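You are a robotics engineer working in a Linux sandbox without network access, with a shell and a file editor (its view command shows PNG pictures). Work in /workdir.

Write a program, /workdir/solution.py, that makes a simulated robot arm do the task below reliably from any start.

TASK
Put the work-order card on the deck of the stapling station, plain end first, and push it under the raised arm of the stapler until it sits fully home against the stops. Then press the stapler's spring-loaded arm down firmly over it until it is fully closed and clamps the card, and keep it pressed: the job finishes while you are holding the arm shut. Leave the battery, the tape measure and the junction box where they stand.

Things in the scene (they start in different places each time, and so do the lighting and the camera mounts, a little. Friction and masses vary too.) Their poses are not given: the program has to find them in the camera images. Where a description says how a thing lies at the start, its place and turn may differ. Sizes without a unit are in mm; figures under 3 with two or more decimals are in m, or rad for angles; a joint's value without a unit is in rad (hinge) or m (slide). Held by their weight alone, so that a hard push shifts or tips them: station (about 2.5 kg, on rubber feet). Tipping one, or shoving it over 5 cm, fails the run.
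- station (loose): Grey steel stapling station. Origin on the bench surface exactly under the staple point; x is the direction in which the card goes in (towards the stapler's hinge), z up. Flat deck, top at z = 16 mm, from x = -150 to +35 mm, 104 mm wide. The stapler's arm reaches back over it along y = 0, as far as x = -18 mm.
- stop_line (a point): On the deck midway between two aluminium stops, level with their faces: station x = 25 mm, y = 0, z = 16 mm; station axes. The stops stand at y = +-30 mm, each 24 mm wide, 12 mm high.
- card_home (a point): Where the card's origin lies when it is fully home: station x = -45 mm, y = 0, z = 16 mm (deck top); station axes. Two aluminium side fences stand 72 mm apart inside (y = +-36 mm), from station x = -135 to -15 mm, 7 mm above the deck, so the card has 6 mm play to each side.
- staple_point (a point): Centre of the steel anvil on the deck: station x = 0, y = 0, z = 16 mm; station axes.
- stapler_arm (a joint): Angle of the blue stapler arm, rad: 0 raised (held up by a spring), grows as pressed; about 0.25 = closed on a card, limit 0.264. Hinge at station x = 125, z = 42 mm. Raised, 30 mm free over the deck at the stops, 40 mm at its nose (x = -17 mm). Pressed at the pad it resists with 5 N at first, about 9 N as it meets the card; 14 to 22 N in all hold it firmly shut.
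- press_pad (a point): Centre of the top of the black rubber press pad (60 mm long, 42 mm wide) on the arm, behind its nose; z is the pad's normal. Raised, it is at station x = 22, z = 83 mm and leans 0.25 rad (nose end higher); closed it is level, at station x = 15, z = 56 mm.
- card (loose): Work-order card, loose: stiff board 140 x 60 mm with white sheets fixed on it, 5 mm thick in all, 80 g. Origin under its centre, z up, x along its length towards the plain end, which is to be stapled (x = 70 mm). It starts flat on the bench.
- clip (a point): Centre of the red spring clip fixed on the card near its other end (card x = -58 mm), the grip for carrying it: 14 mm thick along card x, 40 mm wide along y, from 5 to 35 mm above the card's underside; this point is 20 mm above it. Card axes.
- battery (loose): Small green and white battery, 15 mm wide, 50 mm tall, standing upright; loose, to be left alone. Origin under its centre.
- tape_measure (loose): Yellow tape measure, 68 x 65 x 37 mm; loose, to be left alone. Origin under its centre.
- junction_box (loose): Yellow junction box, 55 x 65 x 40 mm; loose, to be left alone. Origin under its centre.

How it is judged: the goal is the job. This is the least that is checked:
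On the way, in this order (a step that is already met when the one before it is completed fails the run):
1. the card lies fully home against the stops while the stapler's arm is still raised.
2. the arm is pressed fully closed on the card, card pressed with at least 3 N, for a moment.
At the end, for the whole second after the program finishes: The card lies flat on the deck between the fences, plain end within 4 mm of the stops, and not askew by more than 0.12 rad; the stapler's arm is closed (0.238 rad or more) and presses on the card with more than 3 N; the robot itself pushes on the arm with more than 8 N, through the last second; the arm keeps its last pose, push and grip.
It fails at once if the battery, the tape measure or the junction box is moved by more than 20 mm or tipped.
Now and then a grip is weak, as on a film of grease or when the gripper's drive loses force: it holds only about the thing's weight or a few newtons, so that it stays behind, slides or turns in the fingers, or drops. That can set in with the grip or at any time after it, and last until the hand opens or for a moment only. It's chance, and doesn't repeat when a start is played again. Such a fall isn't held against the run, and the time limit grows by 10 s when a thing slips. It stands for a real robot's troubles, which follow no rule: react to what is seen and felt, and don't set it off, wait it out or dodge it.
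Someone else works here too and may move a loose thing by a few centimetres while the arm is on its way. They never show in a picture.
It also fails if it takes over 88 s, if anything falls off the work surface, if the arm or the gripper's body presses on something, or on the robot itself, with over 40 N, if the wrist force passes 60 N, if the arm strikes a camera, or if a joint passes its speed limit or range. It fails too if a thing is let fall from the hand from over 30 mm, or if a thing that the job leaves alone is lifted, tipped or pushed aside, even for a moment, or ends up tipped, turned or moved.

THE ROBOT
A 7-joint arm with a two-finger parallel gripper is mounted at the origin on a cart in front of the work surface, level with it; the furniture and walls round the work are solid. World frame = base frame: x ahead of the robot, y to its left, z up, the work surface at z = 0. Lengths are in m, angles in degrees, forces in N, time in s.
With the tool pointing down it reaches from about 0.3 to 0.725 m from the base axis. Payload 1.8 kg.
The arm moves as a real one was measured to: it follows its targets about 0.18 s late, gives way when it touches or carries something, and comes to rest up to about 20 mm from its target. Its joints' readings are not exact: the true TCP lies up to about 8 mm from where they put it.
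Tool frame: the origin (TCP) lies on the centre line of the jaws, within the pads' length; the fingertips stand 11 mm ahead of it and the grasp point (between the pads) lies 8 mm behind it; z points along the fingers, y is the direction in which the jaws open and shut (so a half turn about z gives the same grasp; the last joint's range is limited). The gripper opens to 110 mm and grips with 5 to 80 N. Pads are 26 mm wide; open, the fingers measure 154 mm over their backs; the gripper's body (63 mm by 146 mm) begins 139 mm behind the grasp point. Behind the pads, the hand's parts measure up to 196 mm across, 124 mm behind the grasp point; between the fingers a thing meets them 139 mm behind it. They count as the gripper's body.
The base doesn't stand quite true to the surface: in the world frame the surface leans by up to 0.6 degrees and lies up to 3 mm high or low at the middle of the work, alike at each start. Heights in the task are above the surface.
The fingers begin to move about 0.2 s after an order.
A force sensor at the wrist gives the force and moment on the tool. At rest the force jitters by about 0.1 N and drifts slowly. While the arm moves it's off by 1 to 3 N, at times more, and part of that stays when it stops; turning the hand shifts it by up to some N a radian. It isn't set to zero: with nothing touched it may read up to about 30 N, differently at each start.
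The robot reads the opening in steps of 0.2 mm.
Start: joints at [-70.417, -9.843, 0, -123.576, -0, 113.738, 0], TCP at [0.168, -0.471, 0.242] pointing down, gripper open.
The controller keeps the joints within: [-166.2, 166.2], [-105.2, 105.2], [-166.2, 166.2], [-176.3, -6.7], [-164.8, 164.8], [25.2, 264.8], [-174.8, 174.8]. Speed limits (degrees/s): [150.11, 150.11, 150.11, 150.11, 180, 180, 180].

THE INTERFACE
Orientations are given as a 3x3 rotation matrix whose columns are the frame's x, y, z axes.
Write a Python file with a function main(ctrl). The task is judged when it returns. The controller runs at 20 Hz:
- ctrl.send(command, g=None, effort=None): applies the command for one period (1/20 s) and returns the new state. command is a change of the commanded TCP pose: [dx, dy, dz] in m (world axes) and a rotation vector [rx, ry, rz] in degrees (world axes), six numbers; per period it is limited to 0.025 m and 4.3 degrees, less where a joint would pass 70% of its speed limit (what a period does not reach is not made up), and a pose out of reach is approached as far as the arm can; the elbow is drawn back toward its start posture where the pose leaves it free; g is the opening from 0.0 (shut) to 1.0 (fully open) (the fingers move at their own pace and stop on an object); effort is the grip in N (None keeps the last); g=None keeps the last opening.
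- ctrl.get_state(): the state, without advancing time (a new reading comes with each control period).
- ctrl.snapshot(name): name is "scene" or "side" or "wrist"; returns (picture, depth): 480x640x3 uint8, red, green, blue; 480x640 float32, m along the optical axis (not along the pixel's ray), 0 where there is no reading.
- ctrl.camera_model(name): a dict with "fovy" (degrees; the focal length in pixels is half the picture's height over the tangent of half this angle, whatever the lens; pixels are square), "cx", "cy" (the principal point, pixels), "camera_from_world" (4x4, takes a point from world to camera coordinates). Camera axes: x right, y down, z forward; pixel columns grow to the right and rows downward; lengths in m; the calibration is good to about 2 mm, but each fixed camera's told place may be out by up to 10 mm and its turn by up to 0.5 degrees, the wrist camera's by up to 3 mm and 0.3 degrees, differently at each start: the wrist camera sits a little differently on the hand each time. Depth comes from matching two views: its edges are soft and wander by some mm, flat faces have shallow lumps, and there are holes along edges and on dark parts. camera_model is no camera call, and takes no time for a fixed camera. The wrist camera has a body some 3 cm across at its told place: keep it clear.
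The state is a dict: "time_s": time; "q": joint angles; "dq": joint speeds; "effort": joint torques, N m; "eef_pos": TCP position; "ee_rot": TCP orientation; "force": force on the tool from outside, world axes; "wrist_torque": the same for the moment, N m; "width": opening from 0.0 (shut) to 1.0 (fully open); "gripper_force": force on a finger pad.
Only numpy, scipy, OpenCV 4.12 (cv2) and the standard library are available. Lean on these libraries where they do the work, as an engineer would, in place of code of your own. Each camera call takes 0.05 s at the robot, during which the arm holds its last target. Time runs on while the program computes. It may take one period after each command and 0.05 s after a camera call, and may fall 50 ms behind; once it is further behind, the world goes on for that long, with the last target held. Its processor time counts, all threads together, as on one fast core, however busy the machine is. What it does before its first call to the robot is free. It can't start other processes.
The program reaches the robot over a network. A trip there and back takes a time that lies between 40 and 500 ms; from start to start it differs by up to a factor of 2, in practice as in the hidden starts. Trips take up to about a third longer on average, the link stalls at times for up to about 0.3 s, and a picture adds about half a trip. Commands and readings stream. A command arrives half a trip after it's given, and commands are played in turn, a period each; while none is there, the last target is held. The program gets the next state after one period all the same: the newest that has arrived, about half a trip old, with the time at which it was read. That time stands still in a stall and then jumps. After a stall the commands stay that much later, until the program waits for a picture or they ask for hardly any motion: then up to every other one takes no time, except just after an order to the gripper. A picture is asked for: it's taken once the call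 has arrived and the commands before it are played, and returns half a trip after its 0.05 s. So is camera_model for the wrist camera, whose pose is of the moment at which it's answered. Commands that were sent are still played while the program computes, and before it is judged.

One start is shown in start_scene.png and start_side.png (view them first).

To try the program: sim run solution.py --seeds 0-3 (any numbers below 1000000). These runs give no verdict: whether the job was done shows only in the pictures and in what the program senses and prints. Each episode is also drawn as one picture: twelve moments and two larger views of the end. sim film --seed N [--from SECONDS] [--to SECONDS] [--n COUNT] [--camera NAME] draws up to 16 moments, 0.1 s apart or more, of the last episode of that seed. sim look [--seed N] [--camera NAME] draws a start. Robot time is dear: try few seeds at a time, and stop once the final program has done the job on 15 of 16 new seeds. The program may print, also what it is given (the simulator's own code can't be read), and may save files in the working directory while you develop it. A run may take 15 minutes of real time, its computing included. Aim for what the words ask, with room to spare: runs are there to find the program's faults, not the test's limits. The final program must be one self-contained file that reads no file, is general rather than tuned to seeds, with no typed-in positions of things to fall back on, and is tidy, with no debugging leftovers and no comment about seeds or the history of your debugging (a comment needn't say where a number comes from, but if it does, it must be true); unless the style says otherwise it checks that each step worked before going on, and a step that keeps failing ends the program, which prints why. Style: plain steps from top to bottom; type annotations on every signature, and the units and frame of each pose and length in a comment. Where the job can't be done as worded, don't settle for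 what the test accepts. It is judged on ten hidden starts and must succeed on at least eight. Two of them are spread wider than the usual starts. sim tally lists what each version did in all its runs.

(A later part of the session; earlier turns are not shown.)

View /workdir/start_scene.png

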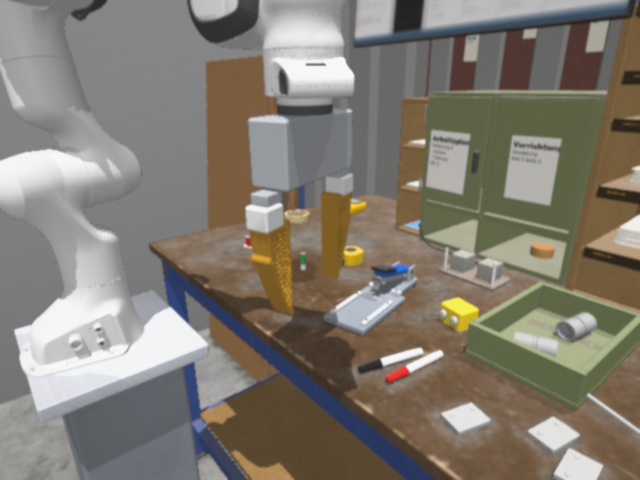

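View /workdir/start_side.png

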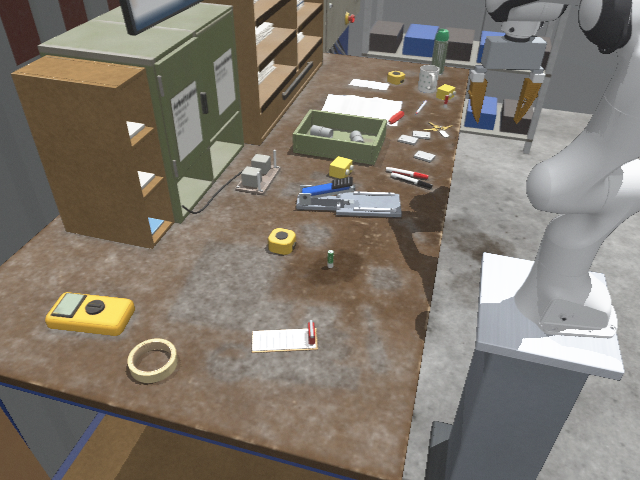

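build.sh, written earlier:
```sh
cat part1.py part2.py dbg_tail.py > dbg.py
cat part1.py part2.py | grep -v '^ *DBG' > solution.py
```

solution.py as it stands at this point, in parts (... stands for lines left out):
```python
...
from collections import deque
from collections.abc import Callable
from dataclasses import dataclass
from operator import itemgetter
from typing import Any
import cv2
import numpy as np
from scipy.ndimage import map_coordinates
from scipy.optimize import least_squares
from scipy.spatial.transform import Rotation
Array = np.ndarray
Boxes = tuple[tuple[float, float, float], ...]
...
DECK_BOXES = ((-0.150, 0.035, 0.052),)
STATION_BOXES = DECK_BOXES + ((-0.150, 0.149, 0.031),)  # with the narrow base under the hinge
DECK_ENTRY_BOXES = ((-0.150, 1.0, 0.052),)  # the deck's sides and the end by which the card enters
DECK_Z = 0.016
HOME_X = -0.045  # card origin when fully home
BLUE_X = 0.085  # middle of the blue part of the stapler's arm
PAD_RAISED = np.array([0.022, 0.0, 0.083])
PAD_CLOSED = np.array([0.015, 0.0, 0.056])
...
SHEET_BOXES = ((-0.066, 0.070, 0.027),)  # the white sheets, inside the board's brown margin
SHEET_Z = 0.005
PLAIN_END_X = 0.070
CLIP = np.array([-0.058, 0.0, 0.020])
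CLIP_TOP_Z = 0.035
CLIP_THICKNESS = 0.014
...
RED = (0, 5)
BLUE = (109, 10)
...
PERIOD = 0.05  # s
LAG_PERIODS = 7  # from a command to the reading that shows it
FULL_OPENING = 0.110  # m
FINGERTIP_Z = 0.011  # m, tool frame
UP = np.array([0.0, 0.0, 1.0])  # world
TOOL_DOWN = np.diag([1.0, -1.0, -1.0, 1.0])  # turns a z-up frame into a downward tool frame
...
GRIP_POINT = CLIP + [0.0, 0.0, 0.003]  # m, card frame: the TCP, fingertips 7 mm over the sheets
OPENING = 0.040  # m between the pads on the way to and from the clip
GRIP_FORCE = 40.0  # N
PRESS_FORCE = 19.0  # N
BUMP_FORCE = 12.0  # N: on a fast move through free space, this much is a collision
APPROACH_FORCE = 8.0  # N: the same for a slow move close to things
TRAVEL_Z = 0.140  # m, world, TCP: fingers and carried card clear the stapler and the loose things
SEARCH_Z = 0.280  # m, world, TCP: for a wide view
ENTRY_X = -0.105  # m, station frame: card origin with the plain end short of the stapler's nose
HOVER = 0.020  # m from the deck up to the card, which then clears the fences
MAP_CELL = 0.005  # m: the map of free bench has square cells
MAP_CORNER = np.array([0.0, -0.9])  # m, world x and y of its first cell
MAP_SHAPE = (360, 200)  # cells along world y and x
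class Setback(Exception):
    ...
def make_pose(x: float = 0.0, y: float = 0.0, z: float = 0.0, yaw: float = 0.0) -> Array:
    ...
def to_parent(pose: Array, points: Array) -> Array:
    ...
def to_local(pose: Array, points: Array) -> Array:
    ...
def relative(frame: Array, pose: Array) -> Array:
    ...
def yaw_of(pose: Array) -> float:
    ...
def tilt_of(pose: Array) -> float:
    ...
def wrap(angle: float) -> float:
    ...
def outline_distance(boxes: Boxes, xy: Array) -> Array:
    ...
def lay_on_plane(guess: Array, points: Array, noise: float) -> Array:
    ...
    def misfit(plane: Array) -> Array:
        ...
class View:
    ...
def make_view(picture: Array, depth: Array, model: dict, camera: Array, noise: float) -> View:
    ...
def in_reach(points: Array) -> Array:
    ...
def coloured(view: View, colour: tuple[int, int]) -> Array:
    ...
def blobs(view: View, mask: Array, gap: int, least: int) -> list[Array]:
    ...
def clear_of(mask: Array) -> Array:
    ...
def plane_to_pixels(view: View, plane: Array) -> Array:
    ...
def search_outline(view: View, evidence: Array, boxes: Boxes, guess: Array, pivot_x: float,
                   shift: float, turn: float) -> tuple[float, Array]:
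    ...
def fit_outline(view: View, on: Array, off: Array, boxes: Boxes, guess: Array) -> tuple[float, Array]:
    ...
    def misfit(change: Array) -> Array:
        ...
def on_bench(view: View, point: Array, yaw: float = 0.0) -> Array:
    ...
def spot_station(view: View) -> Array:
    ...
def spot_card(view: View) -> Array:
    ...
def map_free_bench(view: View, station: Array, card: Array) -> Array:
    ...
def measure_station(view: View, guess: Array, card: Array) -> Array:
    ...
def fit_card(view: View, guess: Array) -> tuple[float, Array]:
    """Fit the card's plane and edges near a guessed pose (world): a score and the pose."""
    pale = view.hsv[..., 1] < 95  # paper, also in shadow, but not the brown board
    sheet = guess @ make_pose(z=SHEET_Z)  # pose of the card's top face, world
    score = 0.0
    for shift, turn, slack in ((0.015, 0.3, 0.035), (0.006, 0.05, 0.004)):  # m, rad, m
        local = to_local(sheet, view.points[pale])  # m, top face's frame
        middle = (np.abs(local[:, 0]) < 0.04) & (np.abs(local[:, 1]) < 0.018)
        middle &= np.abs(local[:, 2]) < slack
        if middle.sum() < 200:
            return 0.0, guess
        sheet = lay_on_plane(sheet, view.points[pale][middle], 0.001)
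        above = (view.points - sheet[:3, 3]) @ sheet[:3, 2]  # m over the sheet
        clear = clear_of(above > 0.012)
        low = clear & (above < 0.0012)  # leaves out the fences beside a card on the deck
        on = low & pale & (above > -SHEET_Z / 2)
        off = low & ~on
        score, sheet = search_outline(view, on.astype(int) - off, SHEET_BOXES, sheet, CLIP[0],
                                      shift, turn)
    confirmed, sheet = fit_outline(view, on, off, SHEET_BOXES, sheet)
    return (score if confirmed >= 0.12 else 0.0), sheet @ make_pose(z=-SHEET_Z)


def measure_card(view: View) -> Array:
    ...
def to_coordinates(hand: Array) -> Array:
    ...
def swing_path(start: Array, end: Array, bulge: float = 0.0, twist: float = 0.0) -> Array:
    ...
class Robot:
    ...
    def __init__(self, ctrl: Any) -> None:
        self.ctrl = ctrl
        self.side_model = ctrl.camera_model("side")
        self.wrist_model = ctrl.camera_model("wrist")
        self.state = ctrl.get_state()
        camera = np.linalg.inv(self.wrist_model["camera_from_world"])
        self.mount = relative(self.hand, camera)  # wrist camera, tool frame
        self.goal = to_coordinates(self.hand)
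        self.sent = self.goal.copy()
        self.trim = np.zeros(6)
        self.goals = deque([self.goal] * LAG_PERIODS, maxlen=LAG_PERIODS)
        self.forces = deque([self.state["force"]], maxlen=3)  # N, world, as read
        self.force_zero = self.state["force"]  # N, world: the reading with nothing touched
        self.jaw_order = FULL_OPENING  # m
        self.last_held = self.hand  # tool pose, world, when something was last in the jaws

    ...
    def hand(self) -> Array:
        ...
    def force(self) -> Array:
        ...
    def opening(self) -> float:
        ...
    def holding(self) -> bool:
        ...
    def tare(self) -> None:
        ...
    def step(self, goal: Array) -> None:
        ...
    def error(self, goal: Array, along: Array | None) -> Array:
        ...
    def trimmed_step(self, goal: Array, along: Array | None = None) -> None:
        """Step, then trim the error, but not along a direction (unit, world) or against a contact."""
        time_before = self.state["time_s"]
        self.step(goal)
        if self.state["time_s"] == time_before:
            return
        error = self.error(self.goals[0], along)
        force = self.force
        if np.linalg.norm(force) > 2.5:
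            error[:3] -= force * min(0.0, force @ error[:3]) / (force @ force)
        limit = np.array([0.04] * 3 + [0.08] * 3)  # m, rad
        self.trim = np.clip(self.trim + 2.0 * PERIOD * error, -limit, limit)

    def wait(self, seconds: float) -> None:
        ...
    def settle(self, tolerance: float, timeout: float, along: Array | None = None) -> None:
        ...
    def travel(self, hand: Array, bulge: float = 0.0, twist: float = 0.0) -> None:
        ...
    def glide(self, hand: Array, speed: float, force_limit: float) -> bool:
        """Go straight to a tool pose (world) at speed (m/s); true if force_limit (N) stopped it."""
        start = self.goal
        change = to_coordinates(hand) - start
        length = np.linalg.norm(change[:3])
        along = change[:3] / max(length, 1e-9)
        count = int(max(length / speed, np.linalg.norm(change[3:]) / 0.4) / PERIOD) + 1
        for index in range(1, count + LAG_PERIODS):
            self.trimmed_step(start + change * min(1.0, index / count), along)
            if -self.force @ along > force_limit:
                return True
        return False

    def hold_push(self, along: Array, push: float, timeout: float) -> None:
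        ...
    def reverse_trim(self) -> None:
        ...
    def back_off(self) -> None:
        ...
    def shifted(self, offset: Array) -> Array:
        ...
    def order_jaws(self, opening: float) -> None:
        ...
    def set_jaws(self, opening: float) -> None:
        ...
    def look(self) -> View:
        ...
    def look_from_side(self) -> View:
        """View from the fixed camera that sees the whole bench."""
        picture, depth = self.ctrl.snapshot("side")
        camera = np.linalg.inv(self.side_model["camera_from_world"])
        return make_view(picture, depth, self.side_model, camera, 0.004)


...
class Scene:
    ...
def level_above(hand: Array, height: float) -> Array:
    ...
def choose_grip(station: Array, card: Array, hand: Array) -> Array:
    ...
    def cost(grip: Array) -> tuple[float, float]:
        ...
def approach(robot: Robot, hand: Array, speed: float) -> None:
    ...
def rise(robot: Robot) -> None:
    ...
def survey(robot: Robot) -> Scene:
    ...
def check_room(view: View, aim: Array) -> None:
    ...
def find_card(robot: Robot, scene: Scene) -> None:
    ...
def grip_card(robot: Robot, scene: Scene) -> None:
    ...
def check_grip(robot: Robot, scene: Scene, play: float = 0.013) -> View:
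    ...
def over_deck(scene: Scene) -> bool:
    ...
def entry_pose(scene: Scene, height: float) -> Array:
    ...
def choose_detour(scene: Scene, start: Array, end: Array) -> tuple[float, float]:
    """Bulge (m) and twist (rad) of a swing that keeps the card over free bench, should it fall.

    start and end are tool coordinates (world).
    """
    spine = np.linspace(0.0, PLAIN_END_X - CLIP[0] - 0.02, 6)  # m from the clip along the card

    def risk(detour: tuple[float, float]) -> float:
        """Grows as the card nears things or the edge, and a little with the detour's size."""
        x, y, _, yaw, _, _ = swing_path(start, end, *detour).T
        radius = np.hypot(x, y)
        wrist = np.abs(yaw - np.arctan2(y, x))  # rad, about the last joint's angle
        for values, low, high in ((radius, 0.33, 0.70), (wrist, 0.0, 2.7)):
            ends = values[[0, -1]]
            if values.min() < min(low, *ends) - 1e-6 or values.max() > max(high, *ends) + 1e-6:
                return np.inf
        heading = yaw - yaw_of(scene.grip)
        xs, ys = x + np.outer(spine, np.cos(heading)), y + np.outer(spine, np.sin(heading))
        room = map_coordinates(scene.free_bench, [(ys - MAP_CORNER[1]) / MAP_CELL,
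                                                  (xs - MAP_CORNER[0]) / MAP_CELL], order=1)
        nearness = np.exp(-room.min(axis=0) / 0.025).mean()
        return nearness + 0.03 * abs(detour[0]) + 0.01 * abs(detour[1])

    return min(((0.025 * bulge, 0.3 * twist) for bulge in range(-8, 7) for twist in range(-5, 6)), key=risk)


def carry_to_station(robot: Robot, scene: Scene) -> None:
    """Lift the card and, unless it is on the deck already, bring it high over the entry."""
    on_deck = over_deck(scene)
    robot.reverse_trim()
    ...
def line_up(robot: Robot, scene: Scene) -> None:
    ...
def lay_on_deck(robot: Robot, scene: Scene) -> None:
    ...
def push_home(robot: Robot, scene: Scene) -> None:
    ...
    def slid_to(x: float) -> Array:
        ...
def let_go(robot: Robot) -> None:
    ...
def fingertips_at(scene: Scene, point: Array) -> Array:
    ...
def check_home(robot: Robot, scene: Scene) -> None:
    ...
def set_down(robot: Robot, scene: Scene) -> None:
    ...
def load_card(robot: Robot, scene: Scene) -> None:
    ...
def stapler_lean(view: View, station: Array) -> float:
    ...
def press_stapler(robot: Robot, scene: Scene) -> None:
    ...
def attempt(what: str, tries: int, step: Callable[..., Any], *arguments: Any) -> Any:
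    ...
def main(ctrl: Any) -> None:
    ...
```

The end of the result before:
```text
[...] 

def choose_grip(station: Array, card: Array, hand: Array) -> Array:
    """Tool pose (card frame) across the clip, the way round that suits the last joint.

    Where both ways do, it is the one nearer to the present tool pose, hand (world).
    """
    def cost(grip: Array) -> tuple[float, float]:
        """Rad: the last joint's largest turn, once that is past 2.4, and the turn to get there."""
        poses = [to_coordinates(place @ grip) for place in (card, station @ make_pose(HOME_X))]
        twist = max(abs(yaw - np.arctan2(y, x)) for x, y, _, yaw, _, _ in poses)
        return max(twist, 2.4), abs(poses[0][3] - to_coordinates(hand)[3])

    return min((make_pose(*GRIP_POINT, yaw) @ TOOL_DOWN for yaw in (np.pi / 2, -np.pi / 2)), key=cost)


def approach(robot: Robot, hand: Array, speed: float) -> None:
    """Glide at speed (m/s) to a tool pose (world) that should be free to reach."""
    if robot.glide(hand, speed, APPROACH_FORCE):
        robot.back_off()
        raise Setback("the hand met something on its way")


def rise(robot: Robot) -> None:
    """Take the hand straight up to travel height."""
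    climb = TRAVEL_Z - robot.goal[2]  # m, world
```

```bash
cd /workdir; python3 - <<'E'
s=open('solution.py').read()
a='''    return min(((0.025 * bulge, 0.3 * twist) for bulge in range(-8, 7) for twist in range(-5, 6)), key=risk)
'''
assert a in s
s=s.replace(a,'''    detours = [(0.025 * bulge, 0.3 * twist) for bulge in range(-8, 7) for twist in range(-5, 6)]
    return min(detours, key=risk)
''')
s=s.replace("    if np.linalg.norm(force) > 2.5:\n","    if np.linalg.norm(force) > 2.5:  # N\n")
s=s.replace("        self.goal = to_coordinates(self.hand)\n        self.sent = self.goal.copy()\n","        self.goal = to_coordinates(self.hand)  # where the tool should be, world\n        self.sent = self.goal.copy()  # the last command, world\n")
s=s.replace("        camera = np.linalg.inv(self.wrist_model[\"camera_from_world\"])\n","        camera = np.linalg.inv(self.wrist_model[\"camera_from_world\"])  # pose, world\n")
s=s.replace("        camera = np.linalg.inv(self.side_model[\"camera_from_world\"])\n","        camera = np.linalg.inv(self.side_model[\"camera_from_world\"])  # pose, world\n")
s=s.replace("        length = np.linalg.norm(change[:3])\n","        length = np.linalg.norm(change[:3])  # m\n")
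s=s.replace("    score = 0.0\n    for shift","    for shift")
open('solution.py','w').write(s)
E
sim run solution.py --seeds 100-103
```

```text
seed 100: ran (42.53 s, 1.05 s of it while the program computed)
  peaks (forces smoothed over 0.04 s; joint_speed as a share of its limit): {'wrist_N': 19.29, 'joint_speed': 0.36}
  printed:
    The card is home: gap 0.4 mm, askew by -0.009 rad.
    The stapler is held shut with 19.1 N; its arm is 0.002 rad from level.
seed 101: ran (41.46 s, 1.1 s of it while the program computed)
  peaks (forces smoothed over 0.04 s; joint_speed as a share of its limit): {'wrist_N': 21.44, 'joint_speed': 0.34}
  printed:
    The card is home: gap 0.9 mm, askew by -0.013 rad.
    The stapler is held shut with 19.4 N; its arm is -0.000 rad from level.
seed 102: ran (38.58 s, 1.11 s of it while the program computed)
  peaks (forces smoothed over 0.04 s; joint_speed as a share of its limit): {'wrist_N': 19.39, 'joint_speed': 0.36}; upsets: ['card was moved 26 mm at 2.5 s']
  printed:
    The card is home: gap 0.3 mm, askew by -0.015 rad.
    The stapler is held shut with 19.4 N; its arm is 0.003 rad from level.
seed 103: ran (40.4 s, 1.07 s of it while the program computed)
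  peaks (forces smoothed over 0.04 s; joint_speed as a share of its limit): {'wrist_N': 21.05, 'joint_speed': 0.37}; upsets: ['card was moved 18 mm at 3.5 s']
  printed:
    The card is home: gap 0.5 mm, askew by -0.016 rad.
    The stapler is held shut with 20.0 N; its arm is 0.003 rad from level.
seed 100 drawn, picture: /workdir/pics/film_22_100.png
seed 101 drawn, picture: /workdir/pics/film_22_101.png
seed 102 drawn, picture: /workdir/pics/film_22_102.png
seed 103 drawn, picture: /workdir/pics/film_22_103.png
4 run
```

```bash
cd /workdir; sim run solution.py --seeds 104-109; sim tally | tail -2
```

View /workdir/pics/film_22_101.png

```text
seed 104: ran (36.37 s, 0.96 s of it while the program computed)
  peaks (forces smoothed over 0.04 s; joint_speed as a share of its limit): {'wrist_N': 18.95, 'joint_speed': 0.28}
  printed:
    The card is home: gap 0.4 mm, askew by -0.018 rad.
    The stapler is held shut with 18.4 N; its arm is 0.002 rad from level.
seed 105: ran (35.65 s, 0.99 s of it while the program computed)
  peaks (forces smoothed over 0.04 s; joint_speed as a share of its limit): {'wrist_N': 18.93, 'joint_speed': 0.32}; upsets: ['card was moved 29 mm at 2.5 s']
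  printed:
    The card is home: gap 1.0 mm, askew by -0.013 rad.
    The stapler is held shut with 18.4 N; its arm is 0.006 rad from level.
seed 106: ran (40.87 s, 1.03 s of it while the program computed)
  peaks (forces smoothed over 0.04 s; joint_speed as a share of its limit): {'wrist_N': 20.36, 'joint_speed': 0.38}
  printed:
    The card is home: gap 1.4 mm, askew by 0.017 rad.
    The stapler is held shut with 19.4 N; its arm is 0.002 rad from level.
seed 107: ran (39.93 s, 1.21 s of it while the program computed)
  peaks (forces smoothed over 0.04 s; joint_speed as a share of its limit): {'wrist_N': 20.48, 'joint_speed': 0.36}
  printed:
    The card is home: gap 0.8 mm, askew by -0.012 rad.
    The stapler is held shut with 20.2 N; its arm is 0.003 rad from level.
seed 108: ran (48.9 s, 1.22 s of it while the program computed)
  peaks (forces smoothed over 0.04 s; joint_speed as a share of its limit): {'wrist_N': 19.16, 'joint_speed': 0.4}; upsets: ['card was moved 27 mm at 2.9 s']
  printed:
    Putting the card home, try 1: the card has slid or turned in the fingers.
    The card is home: gap 0.8 mm, askew by -0.002 rad.
    The stapler is held shut with 18.9 N; its arm is 0.004 rad from level.
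seed 109: ran (43.25 s, 1.05 s of it while the program computed)
  peaks (forces smoothed over 0.04 s; joint_speed as a share of its limit): {'wrist_N': 20.99, 'joint_speed': 0.34}
  printed:
    The card is home: gap 0.6 mm, askew by -0.010 rad.
    The stapler is held shut with 19.7 N; its arm is 0.001 rad from level.
seed 104 drawn, picture: /workdir/pics/film_28_104.png
seed 105 drawn, picture: /workdir/pics/film_28_105.png
seed 106 drawn, picture: /workdir/pics/film_28_106.png
seed 107 drawn, picture: /workdir/pics/film_28_107.png
seed 108 drawn, picture: /workdir/pics/film_28_108.png
seed 109 drawn, picture: /workdir/pics/film_28_109.png
6 run
version 10, injD.py: 1 runs, on seeds 7; peak wrist force 18 N, highest fall 5 mm, largest shift of a thing to be left alone 0 mm
version 11, solution.py as it stands: 10 runs, on seeds 100-109; peak wrist force 21 N, highest fall 1 mm, largest shift of a thing to be left alone 0 mm
```

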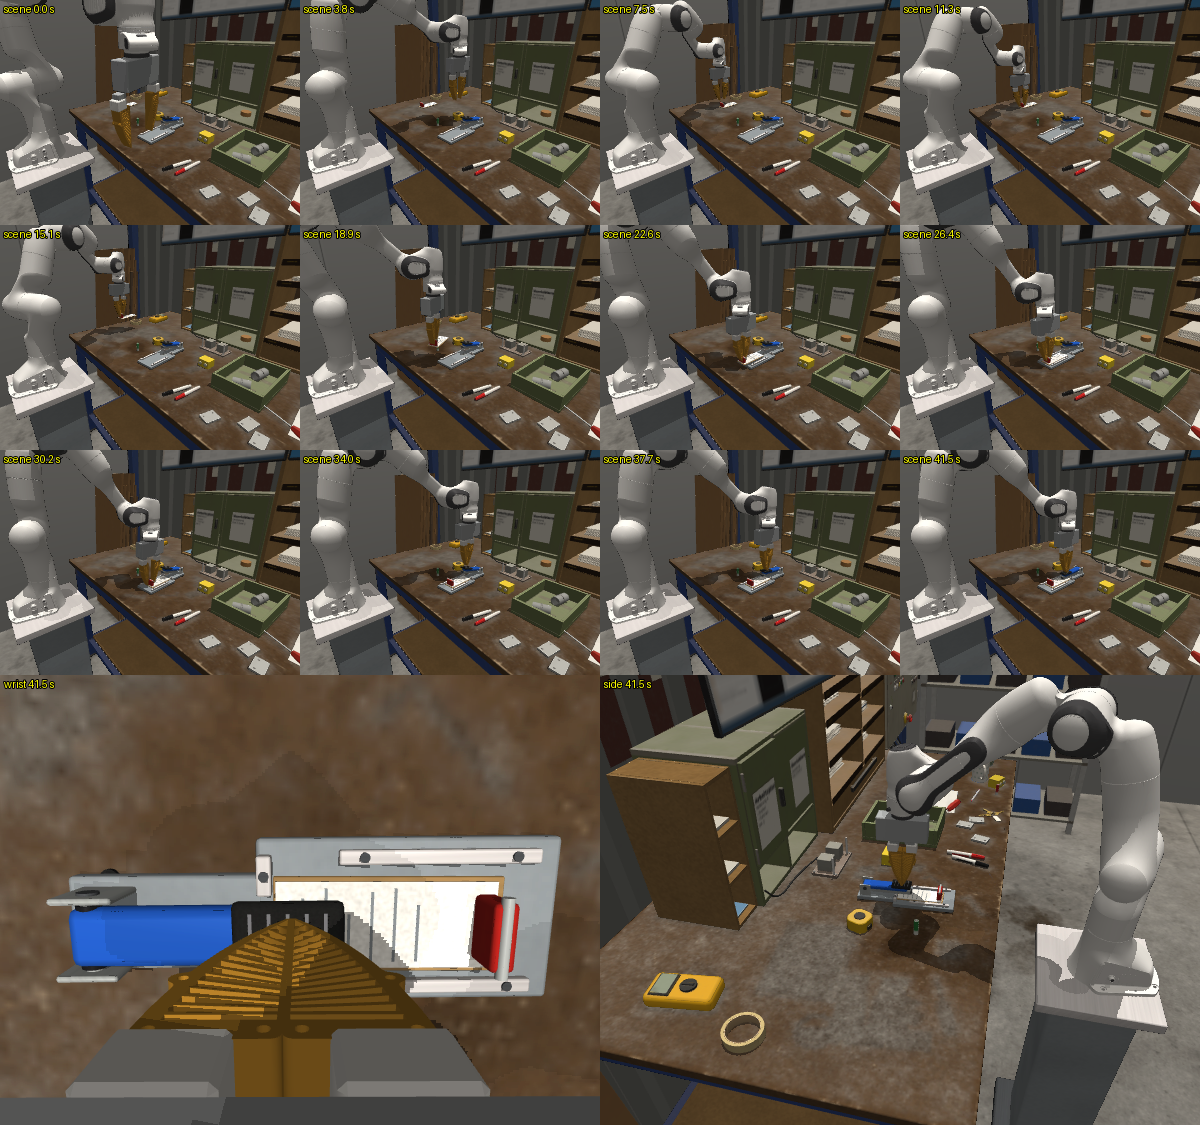

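```bash
cd /workdir; sim run solution.py --seeds 110-115; sim tally | tail -1; python3 -c "
import cv2,glob,numpy as np
T=[]
for s in range(100,116):
    im=cv2.imread(sorted(glob.glob(f'pics/film_*_{s}.png'))[-1]);t=np.hstack([im[790:1030,:600],im[800:1040,760:1040]]);cv2.putText(t,str(s),(5,20),0,.7,(0,255,255),2);T.append(t)
cv2.imwrite('m.png',np.vstack([np.hstack(T[i:i+2]) for i in range(0,16,2)]))"
```

View /workdir/m.png

```text
seed 110: ran (38.68 s, 1.12 s of it while the program computed)
  peaks (forces smoothed over 0.04 s; joint_speed as a share of its limit): {'wrist_N': 20.1, 'joint_speed': 0.3}
  printed:
    The card is home: gap 0.9 mm, askew by -0.017 rad.
    The stapler is held shut with 19.8 N; its arm is 0.004 rad from level.
seed 111: ran (38.82 s, 1.05 s of it while the program computed)
  peaks (forces smoothed over 0.04 s; joint_speed as a share of its limit): {'wrist_N': 18.99, 'joint_speed': 0.36}
  printed:
    The card is home: gap 1.3 mm, askew by -0.012 rad.
    The stapler is held shut with 18.9 N; its arm is 0.003 rad from level.
seed 112: ran (41.81 s, 1.13 s of it while the program computed)
  peaks (forces smoothed over 0.04 s; joint_speed as a share of its limit): {'wrist_N': 21.68, 'joint_speed': 0.34}
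  printed:
    The card is home: gap 0.6 mm, askew by 0.008 rad.
    The stapler is held shut with 21.5 N; its arm is 0.002 rad from level.
seed 113: ran (38.11 s, 1.13 s of it while the program computed)
  peaks (forces smoothed over 0.04 s; joint_speed as a share of its limit): {'wrist_N': 19.15, 'joint_speed': 0.3}
  printed:
    The card is home: gap 0.7 mm, askew by -0.016 rad.
    The stapler is held shut with 18.6 N; its arm is 0.004 rad from level.
seed 114: ran (42.17 s, 1.05 s of it while the program computed)
  peaks (forces smoothed over 0.04 s; joint_speed as a share of its limit): {'wrist_N': 21.22, 'joint_speed': 0.37}
  printed:
    The card is home: gap 1.2 mm, askew by -0.023 rad.
    The stapler is held shut with 20.6 N; its arm is 0.002 rad from level.
seed 115: ran (40.86 s, 1.13 s of it while the program computed)
  peaks (forces smoothed over 0.04 s; joint_speed as a share of its limit): {'wrist_N': 23.86, 'joint_speed': 0.37}
  printed:
    The card is home: gap 0.2 mm, askew by -0.010 rad.
    The stapler is held shut with 18.6 N; its arm is -0.000 rad from level.
seed 110 drawn, picture: /workdir/pics/film_34_110.png
seed 111 drawn, picture: /workdir/pics/film_34_111.png
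seed 112 drawn, picture: /workdir/pics/film_34_112.png
seed 113 drawn, picture: /workdir/pics/film_34_113.png
seed 114 drawn, picture: /workdir/pics/film_34_114.png
seed 115 drawn, picture: /workdir/pics/film_34_115.png
6 run
version 11, solution.py as it stands: 16 runs, on seeds 100-115; peak wrist force 24 N, highest fall 1 mm, largest shift of a thing to be left alone 0 mm
```

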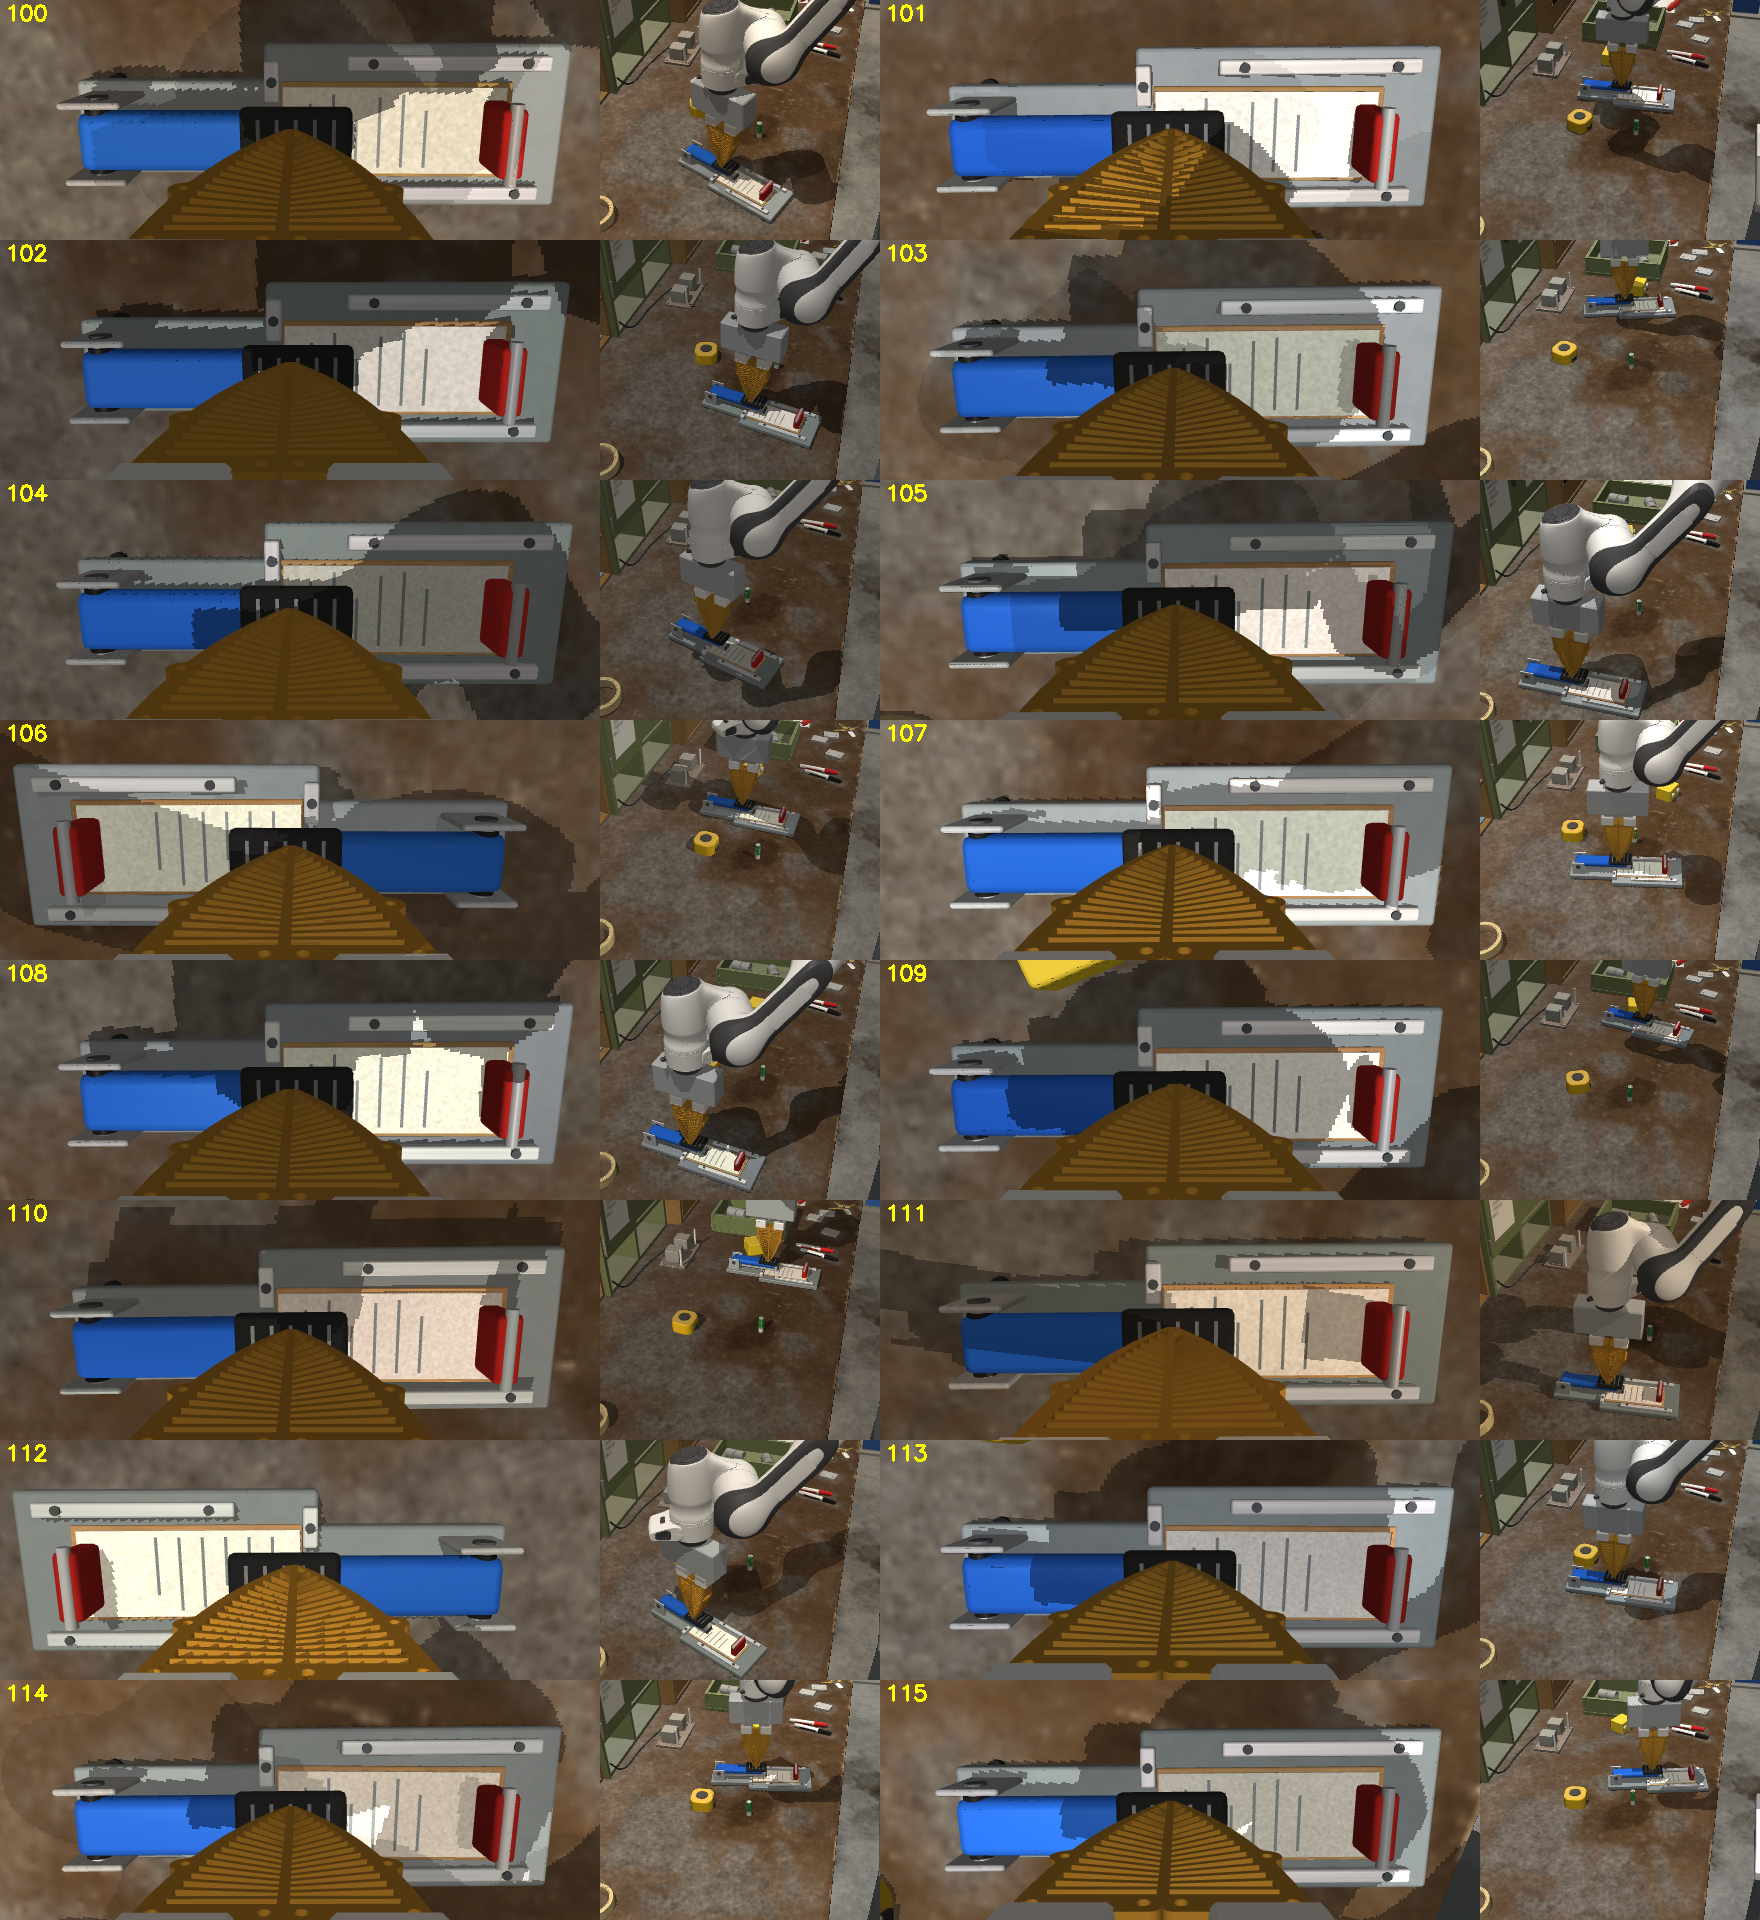

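```bash
cd /workdir; mkdir -p dev; mv an*.py inj*.py part?.py probe?.py dbg*.py lg.py viz.py sol_pre.py build.sh m*.png d dev/; rm -rf __pycache__; grep -niE "DBG|seed|open\(|pickle|lambda" solution.py; python3 - <<'E'
import ast
t=ast.parse(open('solution.py').read())
print([f.name for f in ast.walk(t) if isinstance(f,ast.FunctionDef) and (f.returns is None or any(a.annotation is None and a.arg!='self' for a in f.args.args))])
E
wc -l solution.py; ls; sim tally
```

```text
[]
916 solution.py
dev
pics
solution.py
start_scene.png
start_side.png
version 1, probe0.py: 2 runs, on seeds 1-2; peak wrist force 0 N, highest fall 0 mm, largest shift of a thing to be left alone 0 mm
version 2, probe1.py: 2 runs, on seeds 1-2; peak wrist force 3 N, highest fall 0 mm, largest shift of a thing to be left alone 0 mm
version 3, dbg.py: 1 runs, on seeds 1; peak wrist force 10 N, highest fall 5 mm, largest shift of a thing to be left alone 0 mm
version 4, dbg.py: 3 runs, on seeds 1-3; peak wrist force 21 N, highest fall 0 mm, largest shift of a thing to be left alone 0 mm
version 5, dbg.py: 5 runs, on seeds 4-8; peak wrist force 21 N, highest fall 1 mm, largest shift of a thing to be left alone 0 mm
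version 6, injA.py: 1 runs, on seeds 3; peak wrist force 20 N, highest fall 28 mm, largest shift of a thing to be left alone 85 mm
version 7, injB.py: 1 runs, on seeds 6; peak wrist force 19 N, highest fall 45 mm, largest shift of a thing to be left alone 0 mm
version 8, injA.py: 1 runs, on seeds 3; peak wrist force 23 N, highest fall 66 mm, largest shift of a thing to be left alone 0 mm
version 9, injC.py: 1 runs, on seeds 2; peak wrist force 20 N, highest fall 0 mm, largest shift of a thing to be left alone 0 mm
version 10, injD.py: 1 runs, on seeds 7; peak wrist force 18 N, highest fall 5 mm, largest shift of a thing to be left alone 0 mm
version 11, solution.py as it stands: 16 runs, on seeds 100-115; peak wrist force 24 N, highest fall 1 mm, largest shift of a thing to be left alone 0 mm
```

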